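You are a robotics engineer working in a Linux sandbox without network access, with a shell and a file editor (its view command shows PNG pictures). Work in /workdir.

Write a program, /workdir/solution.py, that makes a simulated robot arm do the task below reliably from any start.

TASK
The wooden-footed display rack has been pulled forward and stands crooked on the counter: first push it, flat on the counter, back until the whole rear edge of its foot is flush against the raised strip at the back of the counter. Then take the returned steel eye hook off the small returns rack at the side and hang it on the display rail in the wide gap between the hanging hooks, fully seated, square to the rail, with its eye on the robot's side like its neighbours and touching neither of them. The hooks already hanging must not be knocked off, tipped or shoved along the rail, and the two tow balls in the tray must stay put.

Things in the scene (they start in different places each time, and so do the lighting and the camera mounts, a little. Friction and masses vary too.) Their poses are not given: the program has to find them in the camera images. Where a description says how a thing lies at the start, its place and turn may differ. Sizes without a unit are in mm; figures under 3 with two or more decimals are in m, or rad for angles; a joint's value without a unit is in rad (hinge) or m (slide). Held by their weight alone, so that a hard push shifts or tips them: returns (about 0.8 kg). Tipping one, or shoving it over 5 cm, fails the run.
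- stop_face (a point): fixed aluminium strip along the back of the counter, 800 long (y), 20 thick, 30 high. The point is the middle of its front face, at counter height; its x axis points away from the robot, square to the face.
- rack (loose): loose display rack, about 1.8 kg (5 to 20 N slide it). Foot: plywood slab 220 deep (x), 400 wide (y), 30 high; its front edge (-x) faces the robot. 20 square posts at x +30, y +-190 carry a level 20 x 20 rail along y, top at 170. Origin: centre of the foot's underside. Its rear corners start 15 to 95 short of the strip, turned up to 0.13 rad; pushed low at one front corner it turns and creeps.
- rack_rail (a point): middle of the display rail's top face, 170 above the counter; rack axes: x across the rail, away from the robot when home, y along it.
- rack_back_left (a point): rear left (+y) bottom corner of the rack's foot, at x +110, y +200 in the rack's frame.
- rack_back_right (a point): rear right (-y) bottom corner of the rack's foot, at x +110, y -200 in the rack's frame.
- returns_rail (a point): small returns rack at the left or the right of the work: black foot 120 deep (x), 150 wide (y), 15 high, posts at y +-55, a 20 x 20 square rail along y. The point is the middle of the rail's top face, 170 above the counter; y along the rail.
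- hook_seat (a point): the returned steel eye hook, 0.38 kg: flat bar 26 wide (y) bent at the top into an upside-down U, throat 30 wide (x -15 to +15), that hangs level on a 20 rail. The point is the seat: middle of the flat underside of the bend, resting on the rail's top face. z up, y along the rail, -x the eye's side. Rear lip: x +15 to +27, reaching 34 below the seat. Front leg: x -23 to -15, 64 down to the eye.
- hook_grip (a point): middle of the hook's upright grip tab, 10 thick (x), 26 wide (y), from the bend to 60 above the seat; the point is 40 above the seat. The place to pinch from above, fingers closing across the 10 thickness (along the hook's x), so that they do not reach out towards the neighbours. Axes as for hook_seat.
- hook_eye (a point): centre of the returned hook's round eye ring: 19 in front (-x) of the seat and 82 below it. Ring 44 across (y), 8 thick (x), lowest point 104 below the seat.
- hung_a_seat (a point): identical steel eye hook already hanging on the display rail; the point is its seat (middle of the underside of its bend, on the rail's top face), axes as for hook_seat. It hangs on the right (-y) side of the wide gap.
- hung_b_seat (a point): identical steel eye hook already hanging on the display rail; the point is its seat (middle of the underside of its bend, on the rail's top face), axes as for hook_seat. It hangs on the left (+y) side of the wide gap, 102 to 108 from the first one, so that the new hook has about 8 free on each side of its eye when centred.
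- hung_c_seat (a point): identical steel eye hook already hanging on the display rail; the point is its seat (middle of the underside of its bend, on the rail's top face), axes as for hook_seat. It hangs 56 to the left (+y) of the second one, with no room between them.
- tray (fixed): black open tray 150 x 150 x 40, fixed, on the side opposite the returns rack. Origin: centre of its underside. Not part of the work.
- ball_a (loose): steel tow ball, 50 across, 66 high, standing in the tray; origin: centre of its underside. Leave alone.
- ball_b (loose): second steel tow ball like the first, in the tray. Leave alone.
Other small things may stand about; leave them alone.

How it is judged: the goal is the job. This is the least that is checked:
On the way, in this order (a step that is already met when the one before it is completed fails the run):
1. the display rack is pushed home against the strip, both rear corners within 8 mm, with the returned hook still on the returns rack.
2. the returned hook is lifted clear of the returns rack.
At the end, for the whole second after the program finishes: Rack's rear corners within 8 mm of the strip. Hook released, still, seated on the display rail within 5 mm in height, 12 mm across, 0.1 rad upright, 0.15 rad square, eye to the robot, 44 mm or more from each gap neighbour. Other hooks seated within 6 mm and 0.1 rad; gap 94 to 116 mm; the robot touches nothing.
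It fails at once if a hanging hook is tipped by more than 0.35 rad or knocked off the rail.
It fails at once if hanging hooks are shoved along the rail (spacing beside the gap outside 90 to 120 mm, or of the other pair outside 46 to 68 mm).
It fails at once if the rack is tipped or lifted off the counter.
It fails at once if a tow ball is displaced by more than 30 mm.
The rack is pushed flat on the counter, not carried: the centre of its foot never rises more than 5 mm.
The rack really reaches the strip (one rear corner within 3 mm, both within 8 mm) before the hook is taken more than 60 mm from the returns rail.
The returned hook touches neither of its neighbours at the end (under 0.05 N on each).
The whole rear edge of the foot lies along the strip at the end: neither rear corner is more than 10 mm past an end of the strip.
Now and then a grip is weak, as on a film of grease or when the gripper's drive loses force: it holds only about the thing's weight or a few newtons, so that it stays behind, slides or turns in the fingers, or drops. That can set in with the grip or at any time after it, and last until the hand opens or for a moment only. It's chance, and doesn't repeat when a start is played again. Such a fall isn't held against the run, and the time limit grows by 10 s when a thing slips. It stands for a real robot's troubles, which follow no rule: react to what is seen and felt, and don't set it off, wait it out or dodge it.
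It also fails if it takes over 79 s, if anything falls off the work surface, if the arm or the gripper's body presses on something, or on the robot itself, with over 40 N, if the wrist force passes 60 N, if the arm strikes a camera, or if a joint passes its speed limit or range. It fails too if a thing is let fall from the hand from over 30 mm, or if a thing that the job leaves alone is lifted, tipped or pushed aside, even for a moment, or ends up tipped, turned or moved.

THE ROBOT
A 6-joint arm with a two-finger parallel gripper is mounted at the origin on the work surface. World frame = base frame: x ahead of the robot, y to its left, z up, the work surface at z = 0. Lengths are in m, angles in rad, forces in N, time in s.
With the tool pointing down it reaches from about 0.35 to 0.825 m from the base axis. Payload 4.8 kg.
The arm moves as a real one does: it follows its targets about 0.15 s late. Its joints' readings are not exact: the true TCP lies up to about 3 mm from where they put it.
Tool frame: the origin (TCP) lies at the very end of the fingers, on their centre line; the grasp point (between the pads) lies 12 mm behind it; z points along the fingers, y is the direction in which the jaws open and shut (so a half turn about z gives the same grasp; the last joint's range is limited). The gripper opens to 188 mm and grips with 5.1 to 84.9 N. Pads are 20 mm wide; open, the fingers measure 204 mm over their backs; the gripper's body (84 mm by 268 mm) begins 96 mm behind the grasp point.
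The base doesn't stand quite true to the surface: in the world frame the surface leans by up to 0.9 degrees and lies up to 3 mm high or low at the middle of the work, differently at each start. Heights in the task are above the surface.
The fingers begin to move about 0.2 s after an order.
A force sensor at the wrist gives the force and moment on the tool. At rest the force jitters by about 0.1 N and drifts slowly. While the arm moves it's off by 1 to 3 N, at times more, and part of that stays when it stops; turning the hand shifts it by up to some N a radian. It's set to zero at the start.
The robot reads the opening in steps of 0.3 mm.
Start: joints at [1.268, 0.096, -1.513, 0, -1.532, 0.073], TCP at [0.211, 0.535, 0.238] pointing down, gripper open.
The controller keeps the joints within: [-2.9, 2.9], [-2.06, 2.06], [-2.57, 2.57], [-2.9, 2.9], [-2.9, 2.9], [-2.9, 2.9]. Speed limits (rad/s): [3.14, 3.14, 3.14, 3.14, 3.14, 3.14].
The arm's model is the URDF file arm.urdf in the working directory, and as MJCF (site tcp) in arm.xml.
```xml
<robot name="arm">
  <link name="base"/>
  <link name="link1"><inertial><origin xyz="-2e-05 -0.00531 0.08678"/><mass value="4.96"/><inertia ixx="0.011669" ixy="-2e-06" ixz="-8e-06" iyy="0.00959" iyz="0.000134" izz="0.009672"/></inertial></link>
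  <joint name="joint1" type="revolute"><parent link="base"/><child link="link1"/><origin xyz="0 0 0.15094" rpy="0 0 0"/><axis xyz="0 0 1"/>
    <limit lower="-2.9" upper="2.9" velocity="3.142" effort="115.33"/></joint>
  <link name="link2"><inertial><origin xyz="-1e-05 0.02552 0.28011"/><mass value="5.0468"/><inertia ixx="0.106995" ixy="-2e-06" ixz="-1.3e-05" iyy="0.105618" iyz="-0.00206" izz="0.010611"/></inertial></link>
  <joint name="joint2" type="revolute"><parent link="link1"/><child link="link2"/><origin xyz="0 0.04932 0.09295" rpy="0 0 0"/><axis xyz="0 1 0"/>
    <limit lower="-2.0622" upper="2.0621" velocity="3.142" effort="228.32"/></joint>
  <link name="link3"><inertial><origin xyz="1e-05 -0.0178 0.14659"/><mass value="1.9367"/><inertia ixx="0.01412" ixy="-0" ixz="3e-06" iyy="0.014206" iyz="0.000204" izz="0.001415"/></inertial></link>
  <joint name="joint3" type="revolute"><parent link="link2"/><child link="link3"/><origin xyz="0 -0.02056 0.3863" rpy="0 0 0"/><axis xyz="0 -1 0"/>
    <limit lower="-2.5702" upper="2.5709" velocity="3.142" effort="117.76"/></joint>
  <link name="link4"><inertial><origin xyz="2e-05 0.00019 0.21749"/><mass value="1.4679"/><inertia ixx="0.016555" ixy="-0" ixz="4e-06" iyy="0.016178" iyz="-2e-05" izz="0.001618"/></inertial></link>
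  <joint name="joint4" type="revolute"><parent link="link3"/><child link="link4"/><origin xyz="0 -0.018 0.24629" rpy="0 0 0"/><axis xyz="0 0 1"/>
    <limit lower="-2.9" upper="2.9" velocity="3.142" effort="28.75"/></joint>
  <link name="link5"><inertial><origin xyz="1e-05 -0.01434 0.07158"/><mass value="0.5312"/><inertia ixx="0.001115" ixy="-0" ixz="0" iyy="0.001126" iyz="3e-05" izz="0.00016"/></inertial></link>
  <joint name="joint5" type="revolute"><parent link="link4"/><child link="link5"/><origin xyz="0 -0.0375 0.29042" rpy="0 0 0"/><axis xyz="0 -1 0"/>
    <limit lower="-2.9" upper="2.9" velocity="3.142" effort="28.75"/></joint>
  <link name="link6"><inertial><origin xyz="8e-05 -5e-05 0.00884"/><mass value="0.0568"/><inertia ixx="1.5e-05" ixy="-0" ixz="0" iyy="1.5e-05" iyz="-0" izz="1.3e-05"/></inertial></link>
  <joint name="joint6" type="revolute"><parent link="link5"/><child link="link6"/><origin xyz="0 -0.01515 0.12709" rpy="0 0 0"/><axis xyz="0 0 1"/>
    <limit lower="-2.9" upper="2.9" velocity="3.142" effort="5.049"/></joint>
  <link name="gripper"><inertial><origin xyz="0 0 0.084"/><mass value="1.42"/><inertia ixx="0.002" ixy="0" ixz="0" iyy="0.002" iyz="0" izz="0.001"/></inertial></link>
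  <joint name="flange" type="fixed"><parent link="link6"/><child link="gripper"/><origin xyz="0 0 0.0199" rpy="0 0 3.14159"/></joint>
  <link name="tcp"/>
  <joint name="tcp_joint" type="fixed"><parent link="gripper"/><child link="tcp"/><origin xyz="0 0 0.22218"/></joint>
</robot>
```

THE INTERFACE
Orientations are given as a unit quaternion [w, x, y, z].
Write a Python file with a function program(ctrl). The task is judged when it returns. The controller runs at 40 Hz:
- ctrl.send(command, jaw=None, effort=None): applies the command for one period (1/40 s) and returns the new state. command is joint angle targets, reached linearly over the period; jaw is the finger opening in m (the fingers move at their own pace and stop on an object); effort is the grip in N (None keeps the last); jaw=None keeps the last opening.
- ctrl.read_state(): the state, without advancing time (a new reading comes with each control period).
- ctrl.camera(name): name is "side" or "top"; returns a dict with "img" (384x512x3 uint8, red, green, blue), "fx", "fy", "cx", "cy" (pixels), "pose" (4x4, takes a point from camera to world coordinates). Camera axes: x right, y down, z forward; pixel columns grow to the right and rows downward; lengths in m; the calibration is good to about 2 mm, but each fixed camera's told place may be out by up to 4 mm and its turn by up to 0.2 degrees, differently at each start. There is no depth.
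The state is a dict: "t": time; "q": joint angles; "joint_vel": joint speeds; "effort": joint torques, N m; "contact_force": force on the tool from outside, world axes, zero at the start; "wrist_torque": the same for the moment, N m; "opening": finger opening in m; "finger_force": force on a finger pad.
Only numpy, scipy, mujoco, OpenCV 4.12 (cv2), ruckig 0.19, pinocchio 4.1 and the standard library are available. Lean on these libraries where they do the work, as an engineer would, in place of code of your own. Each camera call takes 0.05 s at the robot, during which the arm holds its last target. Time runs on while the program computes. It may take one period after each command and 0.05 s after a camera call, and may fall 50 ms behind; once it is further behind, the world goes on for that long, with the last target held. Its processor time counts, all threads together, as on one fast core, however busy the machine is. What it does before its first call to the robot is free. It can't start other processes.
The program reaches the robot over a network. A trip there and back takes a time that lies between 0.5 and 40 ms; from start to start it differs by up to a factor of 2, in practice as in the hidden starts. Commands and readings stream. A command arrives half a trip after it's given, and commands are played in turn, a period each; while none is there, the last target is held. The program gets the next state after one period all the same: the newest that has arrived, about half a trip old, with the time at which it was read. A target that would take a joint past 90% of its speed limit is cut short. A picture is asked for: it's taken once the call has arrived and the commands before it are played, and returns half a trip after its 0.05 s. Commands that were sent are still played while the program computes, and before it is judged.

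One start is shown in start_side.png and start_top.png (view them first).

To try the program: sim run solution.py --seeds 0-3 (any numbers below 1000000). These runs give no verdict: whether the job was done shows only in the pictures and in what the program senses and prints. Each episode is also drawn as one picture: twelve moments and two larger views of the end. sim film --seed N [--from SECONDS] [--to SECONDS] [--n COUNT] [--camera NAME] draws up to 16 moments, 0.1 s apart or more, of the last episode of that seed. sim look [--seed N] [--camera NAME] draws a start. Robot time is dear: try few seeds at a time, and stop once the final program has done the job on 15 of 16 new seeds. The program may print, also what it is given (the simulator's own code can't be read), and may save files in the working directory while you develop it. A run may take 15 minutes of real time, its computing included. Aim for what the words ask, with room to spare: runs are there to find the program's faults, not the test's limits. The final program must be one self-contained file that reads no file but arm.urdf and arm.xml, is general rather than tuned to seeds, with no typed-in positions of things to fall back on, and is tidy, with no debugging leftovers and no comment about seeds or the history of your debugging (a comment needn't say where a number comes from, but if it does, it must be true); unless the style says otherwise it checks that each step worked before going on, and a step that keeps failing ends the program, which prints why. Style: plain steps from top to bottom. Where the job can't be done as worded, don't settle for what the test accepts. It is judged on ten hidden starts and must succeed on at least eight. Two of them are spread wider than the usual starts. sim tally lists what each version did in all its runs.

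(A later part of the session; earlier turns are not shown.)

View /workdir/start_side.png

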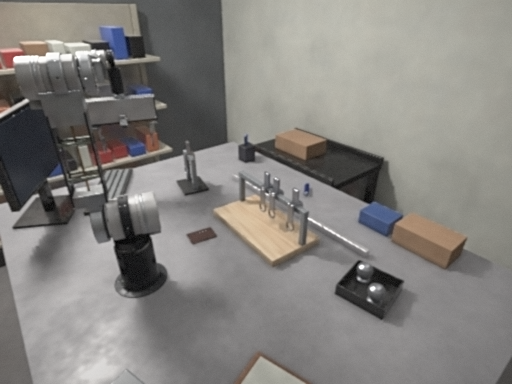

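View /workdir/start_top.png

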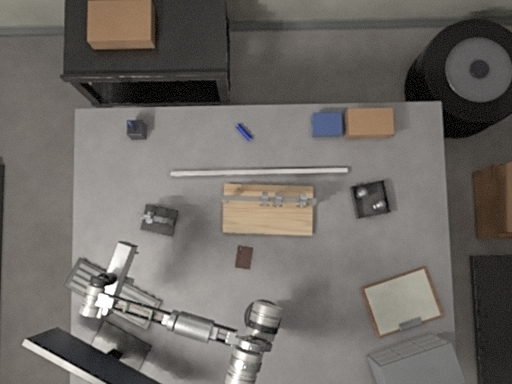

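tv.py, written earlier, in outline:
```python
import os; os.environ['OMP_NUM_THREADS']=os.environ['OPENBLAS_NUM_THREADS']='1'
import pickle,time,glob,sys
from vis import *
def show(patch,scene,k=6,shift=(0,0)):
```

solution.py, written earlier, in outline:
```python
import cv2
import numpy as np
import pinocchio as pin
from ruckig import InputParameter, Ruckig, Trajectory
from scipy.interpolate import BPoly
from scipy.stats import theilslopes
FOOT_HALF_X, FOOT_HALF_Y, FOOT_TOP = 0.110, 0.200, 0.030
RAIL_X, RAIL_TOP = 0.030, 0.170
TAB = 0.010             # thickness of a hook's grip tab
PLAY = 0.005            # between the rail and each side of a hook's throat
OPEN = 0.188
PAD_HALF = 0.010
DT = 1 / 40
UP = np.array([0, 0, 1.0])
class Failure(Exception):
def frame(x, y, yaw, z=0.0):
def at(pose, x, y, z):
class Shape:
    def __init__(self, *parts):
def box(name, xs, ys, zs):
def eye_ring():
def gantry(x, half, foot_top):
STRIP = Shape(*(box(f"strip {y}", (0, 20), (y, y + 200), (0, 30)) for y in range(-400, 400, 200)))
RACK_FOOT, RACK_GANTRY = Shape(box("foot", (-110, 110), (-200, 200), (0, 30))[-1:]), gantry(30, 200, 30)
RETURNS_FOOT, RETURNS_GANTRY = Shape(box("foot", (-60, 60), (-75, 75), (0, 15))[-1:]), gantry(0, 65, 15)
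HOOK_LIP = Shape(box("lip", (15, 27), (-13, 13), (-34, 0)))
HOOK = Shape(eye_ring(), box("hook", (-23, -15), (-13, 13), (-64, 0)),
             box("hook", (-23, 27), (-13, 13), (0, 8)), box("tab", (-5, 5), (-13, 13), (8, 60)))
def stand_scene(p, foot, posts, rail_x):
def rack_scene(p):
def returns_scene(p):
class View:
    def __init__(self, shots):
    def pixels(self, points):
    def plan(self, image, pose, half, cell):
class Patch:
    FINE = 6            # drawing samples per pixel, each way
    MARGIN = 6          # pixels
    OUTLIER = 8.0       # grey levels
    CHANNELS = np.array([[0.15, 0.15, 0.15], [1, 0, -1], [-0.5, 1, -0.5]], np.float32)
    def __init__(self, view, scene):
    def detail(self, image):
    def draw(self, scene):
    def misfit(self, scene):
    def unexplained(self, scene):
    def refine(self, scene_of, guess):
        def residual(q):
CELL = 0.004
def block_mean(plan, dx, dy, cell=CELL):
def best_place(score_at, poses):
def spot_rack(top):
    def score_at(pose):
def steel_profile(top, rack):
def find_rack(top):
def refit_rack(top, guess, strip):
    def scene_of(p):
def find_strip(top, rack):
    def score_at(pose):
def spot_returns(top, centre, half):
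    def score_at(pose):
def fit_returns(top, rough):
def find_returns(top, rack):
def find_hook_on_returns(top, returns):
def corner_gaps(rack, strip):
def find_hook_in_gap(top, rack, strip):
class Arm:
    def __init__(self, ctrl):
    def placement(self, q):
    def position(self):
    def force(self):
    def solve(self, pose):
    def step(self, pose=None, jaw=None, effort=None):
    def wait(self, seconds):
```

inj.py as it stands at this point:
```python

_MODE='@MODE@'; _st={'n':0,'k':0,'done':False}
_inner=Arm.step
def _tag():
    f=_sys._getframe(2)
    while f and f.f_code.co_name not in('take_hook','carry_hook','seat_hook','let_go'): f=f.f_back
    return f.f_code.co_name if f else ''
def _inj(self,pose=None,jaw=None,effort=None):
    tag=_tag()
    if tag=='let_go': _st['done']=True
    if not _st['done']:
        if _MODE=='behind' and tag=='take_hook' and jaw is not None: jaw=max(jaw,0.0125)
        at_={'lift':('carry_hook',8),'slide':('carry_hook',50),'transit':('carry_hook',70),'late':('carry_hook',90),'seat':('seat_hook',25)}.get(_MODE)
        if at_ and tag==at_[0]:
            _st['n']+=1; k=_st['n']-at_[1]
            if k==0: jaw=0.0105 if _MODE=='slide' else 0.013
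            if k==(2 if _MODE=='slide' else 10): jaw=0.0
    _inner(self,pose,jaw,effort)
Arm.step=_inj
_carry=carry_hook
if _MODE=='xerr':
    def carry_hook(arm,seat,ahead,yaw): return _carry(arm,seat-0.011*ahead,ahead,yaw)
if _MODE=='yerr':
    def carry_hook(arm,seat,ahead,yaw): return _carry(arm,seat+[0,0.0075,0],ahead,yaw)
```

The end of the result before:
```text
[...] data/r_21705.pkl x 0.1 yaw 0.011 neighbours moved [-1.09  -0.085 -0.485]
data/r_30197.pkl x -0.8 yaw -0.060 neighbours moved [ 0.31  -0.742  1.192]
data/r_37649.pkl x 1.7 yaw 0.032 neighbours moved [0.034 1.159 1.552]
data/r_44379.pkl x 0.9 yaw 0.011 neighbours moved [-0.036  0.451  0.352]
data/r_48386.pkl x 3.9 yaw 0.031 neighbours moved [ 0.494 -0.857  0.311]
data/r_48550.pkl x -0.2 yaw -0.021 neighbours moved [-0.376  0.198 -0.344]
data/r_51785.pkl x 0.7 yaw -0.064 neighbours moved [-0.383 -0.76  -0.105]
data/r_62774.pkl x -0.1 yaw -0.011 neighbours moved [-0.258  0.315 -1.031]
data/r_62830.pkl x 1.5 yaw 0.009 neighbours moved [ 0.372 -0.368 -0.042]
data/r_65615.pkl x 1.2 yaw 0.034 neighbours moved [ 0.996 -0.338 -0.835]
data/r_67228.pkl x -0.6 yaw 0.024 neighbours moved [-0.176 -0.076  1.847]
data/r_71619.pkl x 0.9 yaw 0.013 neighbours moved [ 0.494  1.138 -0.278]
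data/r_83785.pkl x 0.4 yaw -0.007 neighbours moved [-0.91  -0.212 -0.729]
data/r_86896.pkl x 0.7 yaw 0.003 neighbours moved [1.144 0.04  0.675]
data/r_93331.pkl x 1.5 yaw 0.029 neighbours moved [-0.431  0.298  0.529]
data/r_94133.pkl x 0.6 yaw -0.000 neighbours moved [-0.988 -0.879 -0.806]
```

```bash
cd /workdir; sed -i "s/jaw=0.0105 if _MODE=='slide' else 0.013/jaw=0.0112 if _MODE=='slide' else 0.0145/; s/(2 if _MODE=='slide' else 10)/(3 if _MODE=='slide' else 10)/" inj.py
inj(){ cat solution.py wrap.py inj.py | sed "s/@MODE@/$1/" > dev_$1.py; sim run dev_$1.py --seeds $2; }
inj seat 19; inj slide 20; inj xerr 21
```

```text
seed 19: ran (57.88 s, 1.49 s of it while the program computed)
  peaks (forces smoothed over 0.04 s; joint_speed as a share of its limit): {'wrist_N': 31.36, 'joint_speed': 0.63}
  printed:
    Pushed: the rear corners look [1.4 1.8] mm from the strip.
    The hook met something 72 mm early.
    The hook was not set down by the fingers; looking for it.
    Hung: [54.4 48.6] mm from its neighbours' seats.
    Hung: [50.3 52.9] mm from its neighbours' seats.
    Done.
    log data/r_79314.pkl
seed 19 drawn, picture: /workdir/pics/film_38_19.png
1 run
seed 20: ran (53.85 s, 1.13 s of it while the program computed)
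  peaks (forces smoothed over 0.04 s; joint_speed as a share of its limit): {'wrist_N': 30.59, 'joint_speed': 0.61}
  printed:
    Pushed: the rear corners look [0.8 2.1] mm from the strip.
    The hook was not set down by the fingers; looking for it.
    Hung: [54.3 49.8] mm from its neighbours' seats.
    Done.
    log data/r_67280.pkl
seed 20 drawn, picture: /workdir/pics/film_39_20.png
1 run
seed 21: ran (48.72 s, 1.15 s of it while the program computed)
  peaks (forces smoothed over 0.04 s; joint_speed as a share of its limit): {'wrist_N': 30.45, 'joint_speed': 0.53}
  printed:
    Pushed: the rear corners look [ 0.4 -1.4] mm from the strip.
    The hook met something 29 mm early.
    Hung: [53.7 52.3] mm from its neighbours' seats.
    Done.
    log data/r_65685.pkl
seed 21 drawn, picture: /workdir/pics/film_40_21.png
1 run
```

```bash
cd /workdir; sim run solution.py --seeds 100-107 | grep -v drawn; sim run solution.py --seeds 108-115 | grep -v drawn; ls pics | tail -18
```

```text
seed 100: ran (43.89 s, 1.08 s of it while the program computed)
  peaks (forces smoothed over 0.04 s; joint_speed as a share of its limit): {'wrist_N': 31.71, 'joint_speed': 0.5}
  printed:
    Pushed: the rear corners look [-0.6  0.6] mm from the strip.
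    Hung: [50.7 52.8] mm from its neighbours' seats.
    Done.
seed 101: ran (44.26 s, 1.12 s of it while the program computed)
  peaks (forces smoothed over 0.04 s; joint_speed as a share of its limit): {'wrist_N': 30.51, 'joint_speed': 0.62}
  printed:
    Pushed: the rear corners look [2.2 0.6] mm from the strip.
    Hung: [55.2 50.4] mm from its neighbours' seats.
    Done.
seed 102: ran (3.36 s, 0.37 s of it while the program computed)
  peaks (forces smoothed over 0.04 s; joint_speed as a share of its limit): {'wrist_N': 0.31, 'joint_speed': 0.48}
  printed:
    Stopped: the returns rack is not to be seen
seed 103: ran (45.26 s, 1.13 s of it while the program computed)
  peaks (forces smoothed over 0.04 s; joint_speed as a share of its limit): {'wrist_N': 30.8, 'joint_speed': 0.6}
  printed:
    Pushed: the rear corners look [-0.1  1.7] mm from the strip.
    Hung: [50.8 55.8] mm from its neighbours' seats.
    Done.
seed 104: ran (45.69 s, 1.07 s of it while the program computed)
  peaks (forces smoothed over 0.04 s; joint_speed as a share of its limit): {'wrist_N': 31.57, 'joint_speed': 0.59}
  printed:
    Pushed: the rear corners look [-0.8 -0.9] mm from the strip.
    Hung: [51.6 52.2] mm from its neighbours' seats.
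    Done.
seed 105: ran (42.84 s, 1.09 s of it while the program computed)
  peaks (forces smoothed over 0.04 s; joint_speed as a share of its limit): {'wrist_N': 32.13, 'joint_speed': 0.59}
  printed:
    Pushed: the rear corners look [ 0.2 -1.1] mm from the strip.
    Hung: [51.7 54.7] mm from its neighbours' seats.
    Done.
seed 106: ran (44.04 s, 1.09 s of it while the program computed)
  peaks (forces smoothed over 0.04 s; joint_speed as a share of its limit): {'wrist_N': 31.78, 'joint_speed': 0.65}
  printed:
    Pushed: the rear corners look [0.1 0.9] mm from the strip.
    Hung: [49.1 51.3] mm from its neighbours' seats.
    Done.
seed 107: ran (42.93 s, 1.13 s of it while the program computed)
  peaks (forces smoothed over 0.04 s; joint_speed as a share of its limit): {'wrist_N': 30.57, 'joint_speed': 0.57}
  printed:
    Pushed: the rear corners look [-0.4  2.2] mm from the strip.
    Hung: [51.3 52.8] mm from its neighbours' seats.
    Done.
8 run
seed 108: ran (44.49 s, 1.12 s of it while the program computed)
  peaks (forces smoothed over 0.04 s; joint_speed as a share of its limit): {'wrist_N': 31.06, 'joint_speed': 0.61}
  printed:
    Pushed: the rear corners look [0.9 1.4] mm from the strip.
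    Hung: [52.4 52.7] mm from its neighbours' seats.
    Done.
seed 109: ran (54.4 s, 1.12 s of it while the program computed)
  peaks (forces smoothed over 0.04 s; joint_speed as a share of its limit): {'wrist_N': 31.86, 'joint_speed': 0.58}
  printed:
    Pushed: the rear corners look [0.8 1.2] mm from the strip.
    The hook was not set down by the fingers; looking for it.
    Hung: [52.8 51.9] mm from its neighbours' seats.
    Done.
seed 110: ran (44.64 s, 1.18 s of it while the program computed)
  peaks (forces smoothed over 0.04 s; joint_speed as a share of its limit): {'wrist_N': 30.79, 'joint_speed': 0.61}
  printed:
    Pushed: the rear corners look [1.2 0.5] mm from the strip.
    Hung: [50.  53.3] mm from its neighbours' seats.
    Done.
seed 111: ran (42.91 s, 1.16 s of it while the program computed)
  peaks (forces smoothed over 0.04 s; joint_speed as a share of its limit): {'wrist_N': 30.37, 'joint_speed': 0.56}
  printed:
    Pushed: the rear corners look [0.5 1.6] mm from the strip.
    Hung: [54.9 52.3] mm from its neighbours' seats.
    Done.
seed 112: ran (43.3 s, 1.05 s of it while the program computed)
  peaks (forces smoothed over 0.04 s; joint_speed as a share of its limit): {'wrist_N': 30.73, 'joint_speed': 0.65}
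  printed:
    Pushed: the rear corners look [1.3 1.3] mm from the strip.
    Hung: [53.6 52.7] mm from its neighbours' seats.
    Done.
seed 113: ran (44.69 s, 1.09 s of it while the program computed)
  peaks (forces smoothed over 0.04 s; joint_speed as a share of its limit): {'wrist_N': 30.9, 'joint_speed': 0.57}
  printed:
    Pushed: the rear corners look [0.7 1.2] mm from the strip.
    Hung: [53.5 51.9] mm from its neighbours' seats.
    Done.
seed 114: ran (44.43 s, 1.07 s of it while the program computed)
  peaks (forces smoothed over 0.04 s; joint_speed as a share of its limit): {'wrist_N': 31.65, 'joint_speed': 0.63}
  printed:
    Pushed: the rear corners look [-0.6 -1.4] mm from the strip.
    Hung: [49.7 51.7] mm from its neighbours' seats.
    Done.
seed 115: ran (43.96 s, 1.07 s of it while the program computed)
  peaks (forces smoothed over 0.04 s; joint_speed as a share of its limit): {'wrist_N': 31.13, 'joint_speed': 0.59}
  printed:
    Pushed: the rear corners look [0.2 1.1] mm from the strip.
    Hung: [51.7 50.8] mm from its neighbours' seats.
    Done.
8 run
film_40_21.png
film_48_100.png
film_48_101.png
film_48_102.png
film_48_103.png
film_48_104.png
film_48_105.png
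film_48_106.png
film_48_107.png
film_56_108.png
film_56_109.png
film_56_110.png
film_56_111.png
film_56_112.png
film_56_113.png
film_56_114.png
film_56_115.png
look_1.png
```

```bash
cd /workdir; cat solution.py wrap.py > dev.py; sim run dev.py --seeds 102; sim film --seed 109 --from 31 --to 36 --n 12 --camera side
```

View /workdir/pics/film_48_102.png

View /workdir/pics/film_56_109.png

```text
seed 102: ran (3.3 s, 0.31 s of it while the program computed)
  peaks (forces smoothed over 0.04 s; joint_speed as a share of its limit): {'wrist_N': 0.31, 'joint_speed': 0.48}
  printed:
    Stopped: the returns rack is not to be seen
    log data/r_25404.pkl
seed 102 drawn, picture: /workdir/pics/film_57_102.png
1 run
picture: /workdir/pics/part_0_109.png
```

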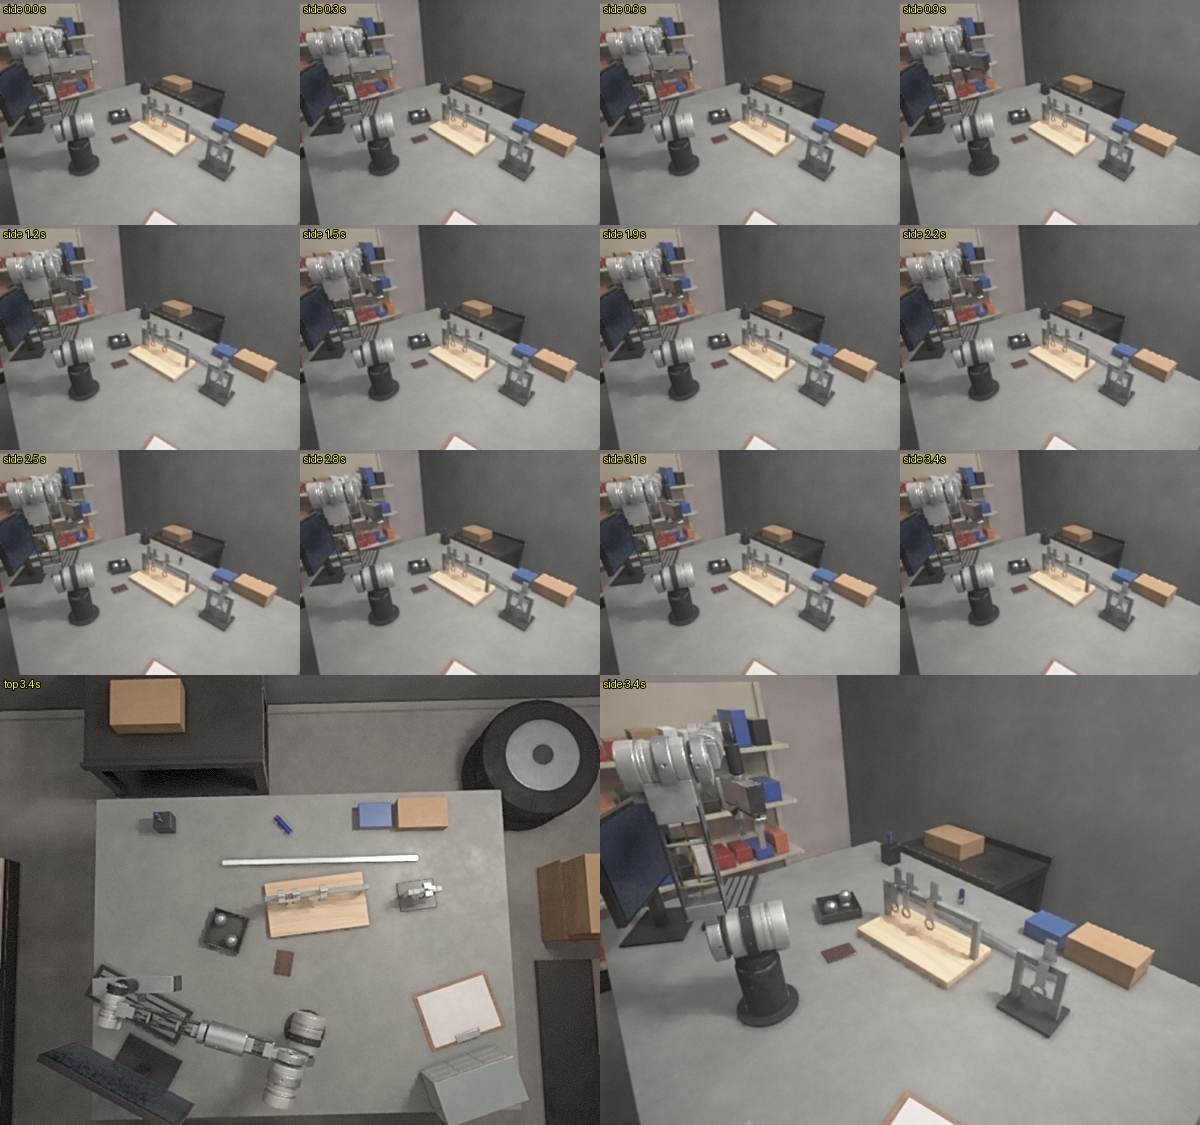

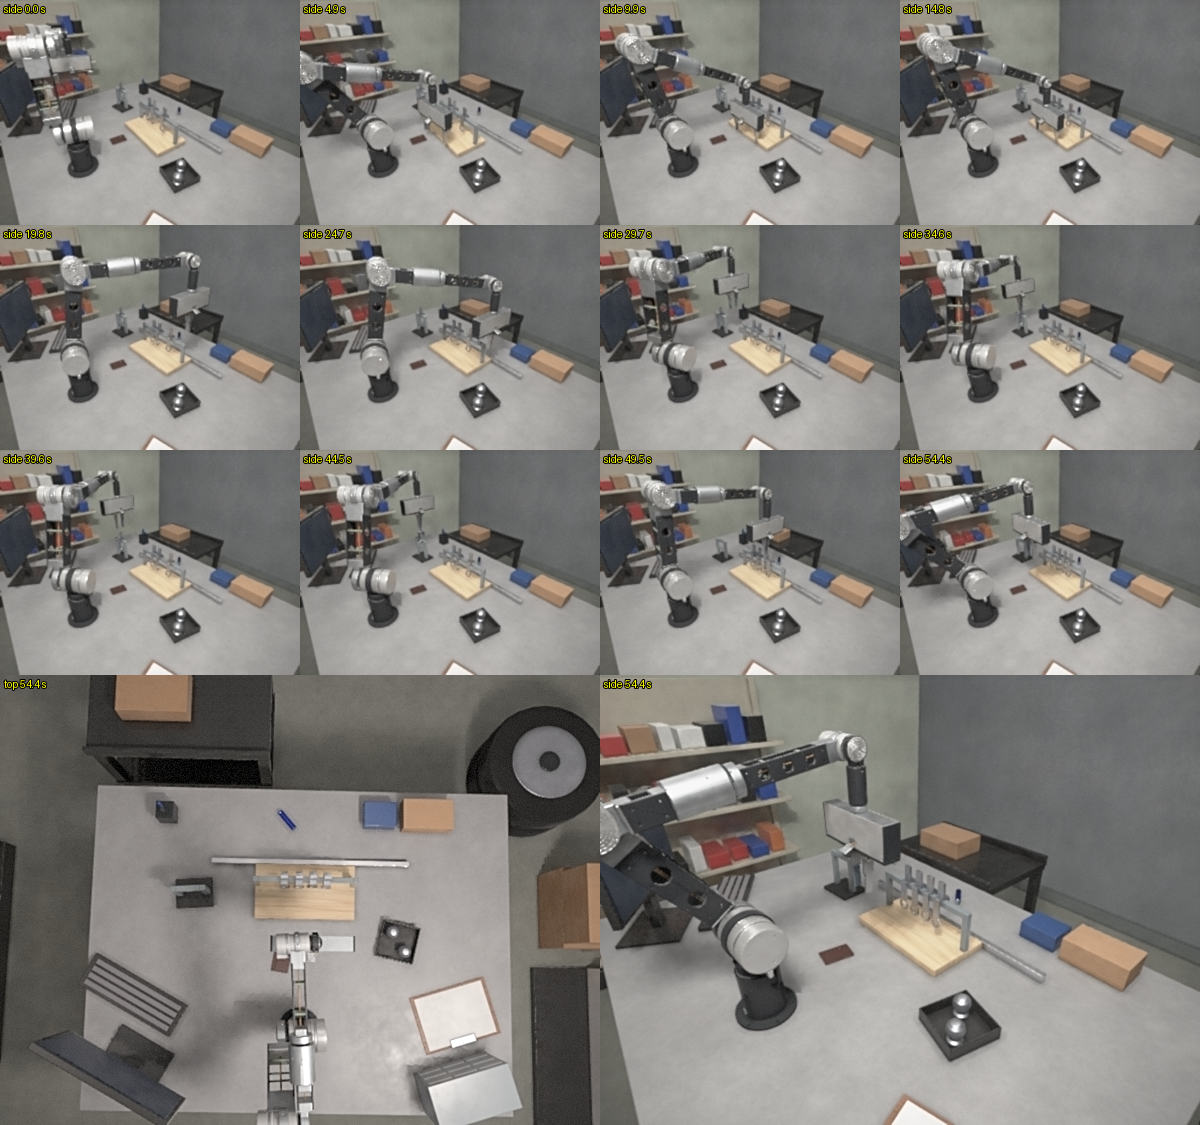

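```bash
cd /workdir; cat > t9.py <<'E'
import pickle,cv2
from solution import *
from tv import show,tile
T=[c for n,_,c in pickle.load(open('data/r_25404.pkl','rb'))[1] if n=='top']; top=View(T); r=find_rack(top)
ims=[]
for y in (.5,-.5):
    g=spot_returns(top,at(frame(*r[:3]),0,y,0),.26); f=fit_returns(top,g); print(g,f)
    P=Patch(top,returns_scene(f[0])); ims+=[show(P,returns_scene(f[0]),10),show(P,[],10)]
cv2.imwrite('/tmp/a.png',tile(ims,4))
E
python t9.py
```

View /tmp/a.png

```text
[np.float64(0.3800483356910075), np.float64(0.32129190958718956), np.float64(-0.2999999999999996)] (array([ 0.3778,  0.3207, -0.3012, -0.0294]), np.float32(0.7329823), np.float32(0.77082545))
Traceback (most recent call last):
  File "/workdir/t9.py", line 8, in <module>
    P=Patch(top,returns_scene(f[0])); ims+=[show(P,returns_scene(f[0]),10),show(P,[],10)]
                                            ~~~~^^^^^^^^^^^^^^^^^^^^^^^^^^
  File "/workdir/tv.py", line 9, in show
    f=patch.FINE; patch.FINE=k; c=patch.draw(scene,shift); patch.FINE=f
                                  ~~~~~~~~~~^^^^^^^^^^^^^
TypeError: Patch.draw() takes 2 positional arguments but 3 were given
```

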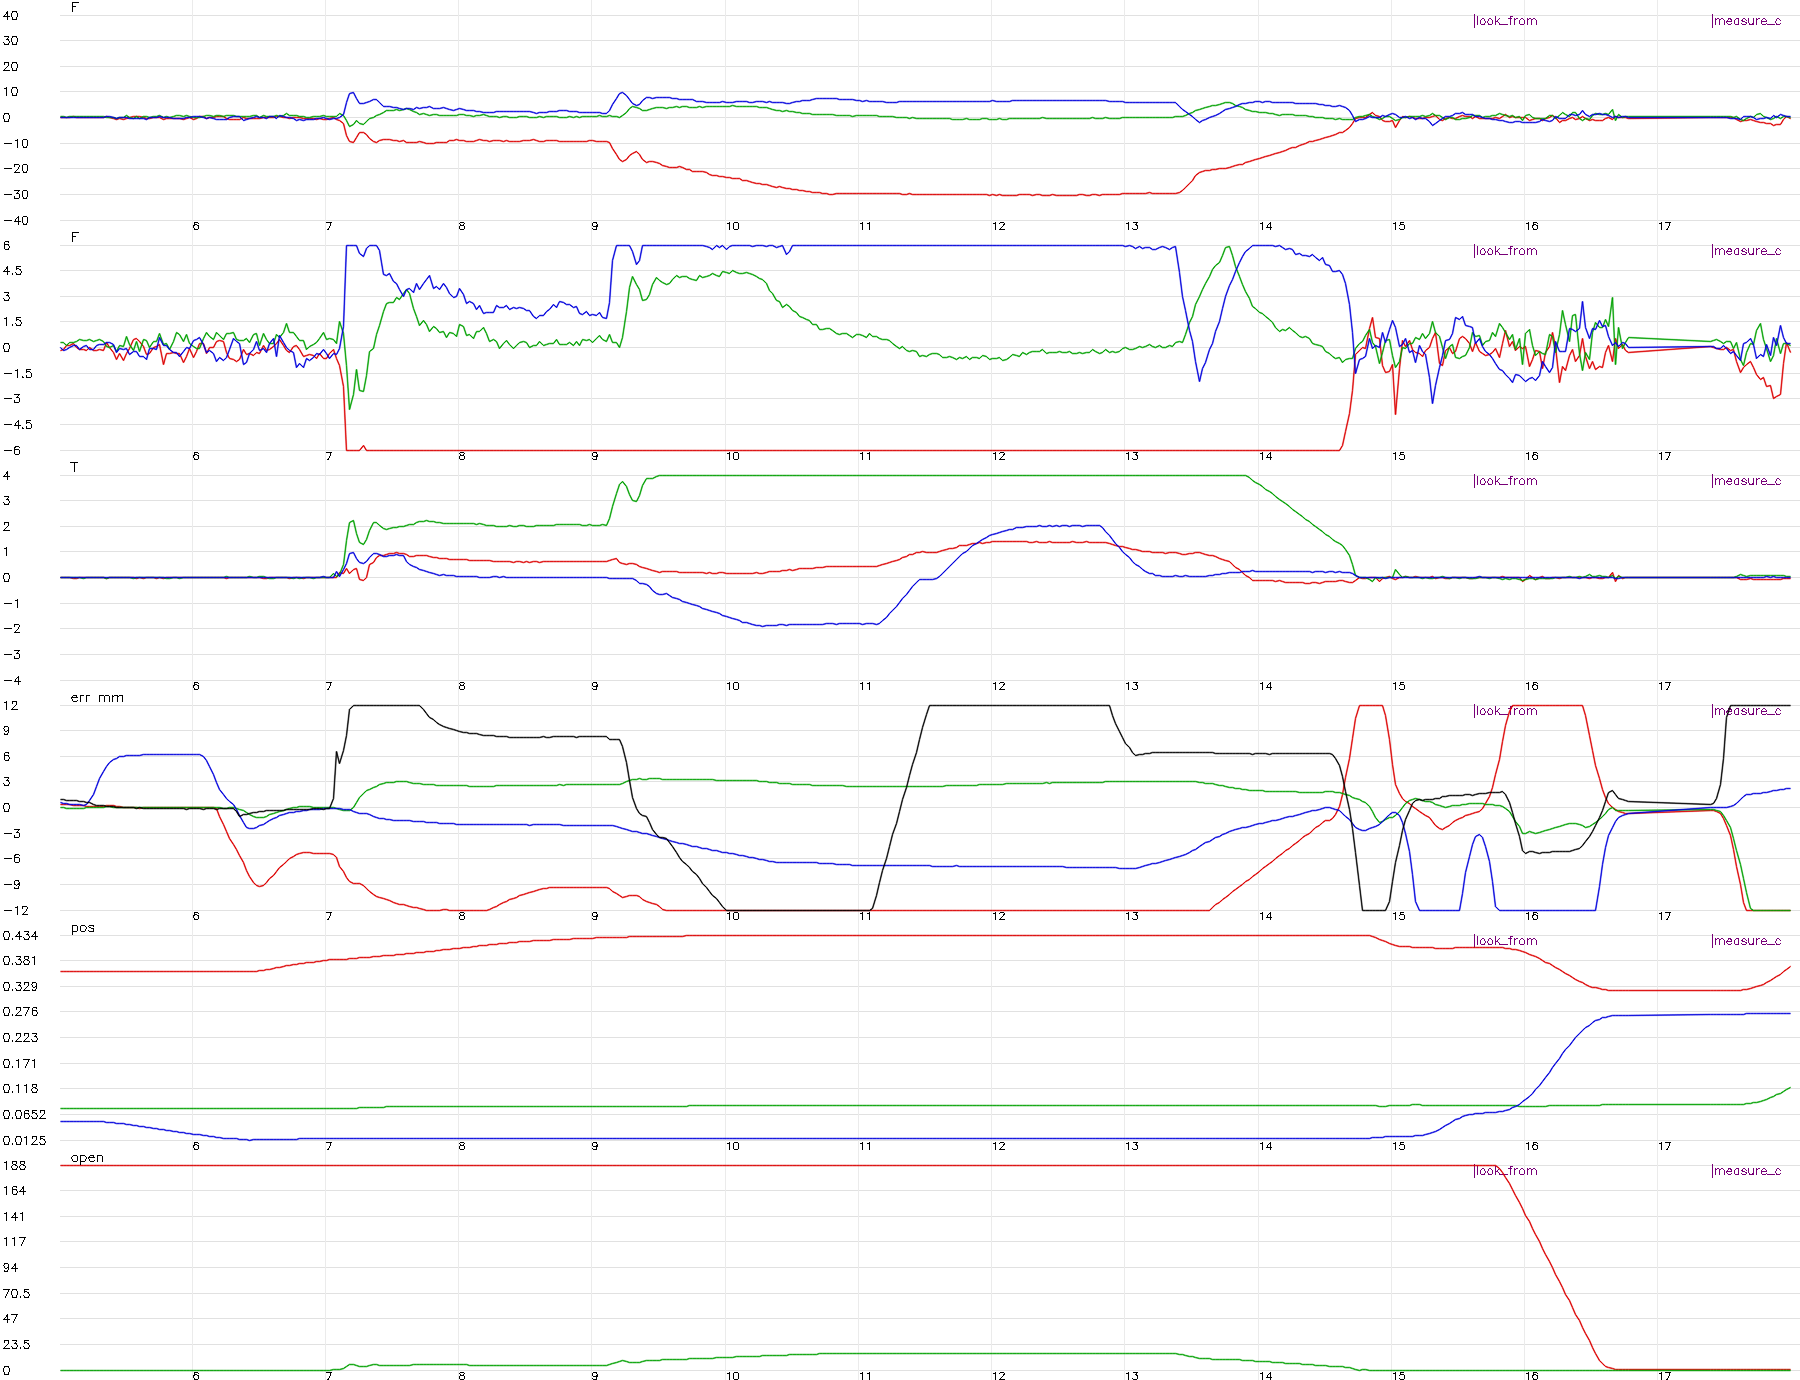

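```bash
cd /workdir; sed -i 's/c=patch.draw(scene,shift)/c=patch.draw(scene)/' tv.py; sed -i 's/^cv2.imwrite/P=Patch(top,returns_scene([.56,-.42,0,0])); ims.append(show(P,[],10))\ncv2.imwrite/; s/tile(ims,4)/tile(ims[2:],3)/' t9.py; python t9.py
```

View /tmp/a.png

```text
[np.float64(0.3800483356910075), np.float64(0.32129190958718956), np.float64(-0.2999999999999996)] (array([ 0.3778,  0.3207, -0.3012, -0.0294]), np.float32(0.7329823), np.float32(0.77082545))
[np.float64(0.6622703156450344), np.float64(-0.314036022628191), np.float64(6.661338147750939e-16)] (array([ 0.6597, -0.3136, -0.0035,  0.019 ]), np.float32(0.46789792), np.float32(0.41468704))
```

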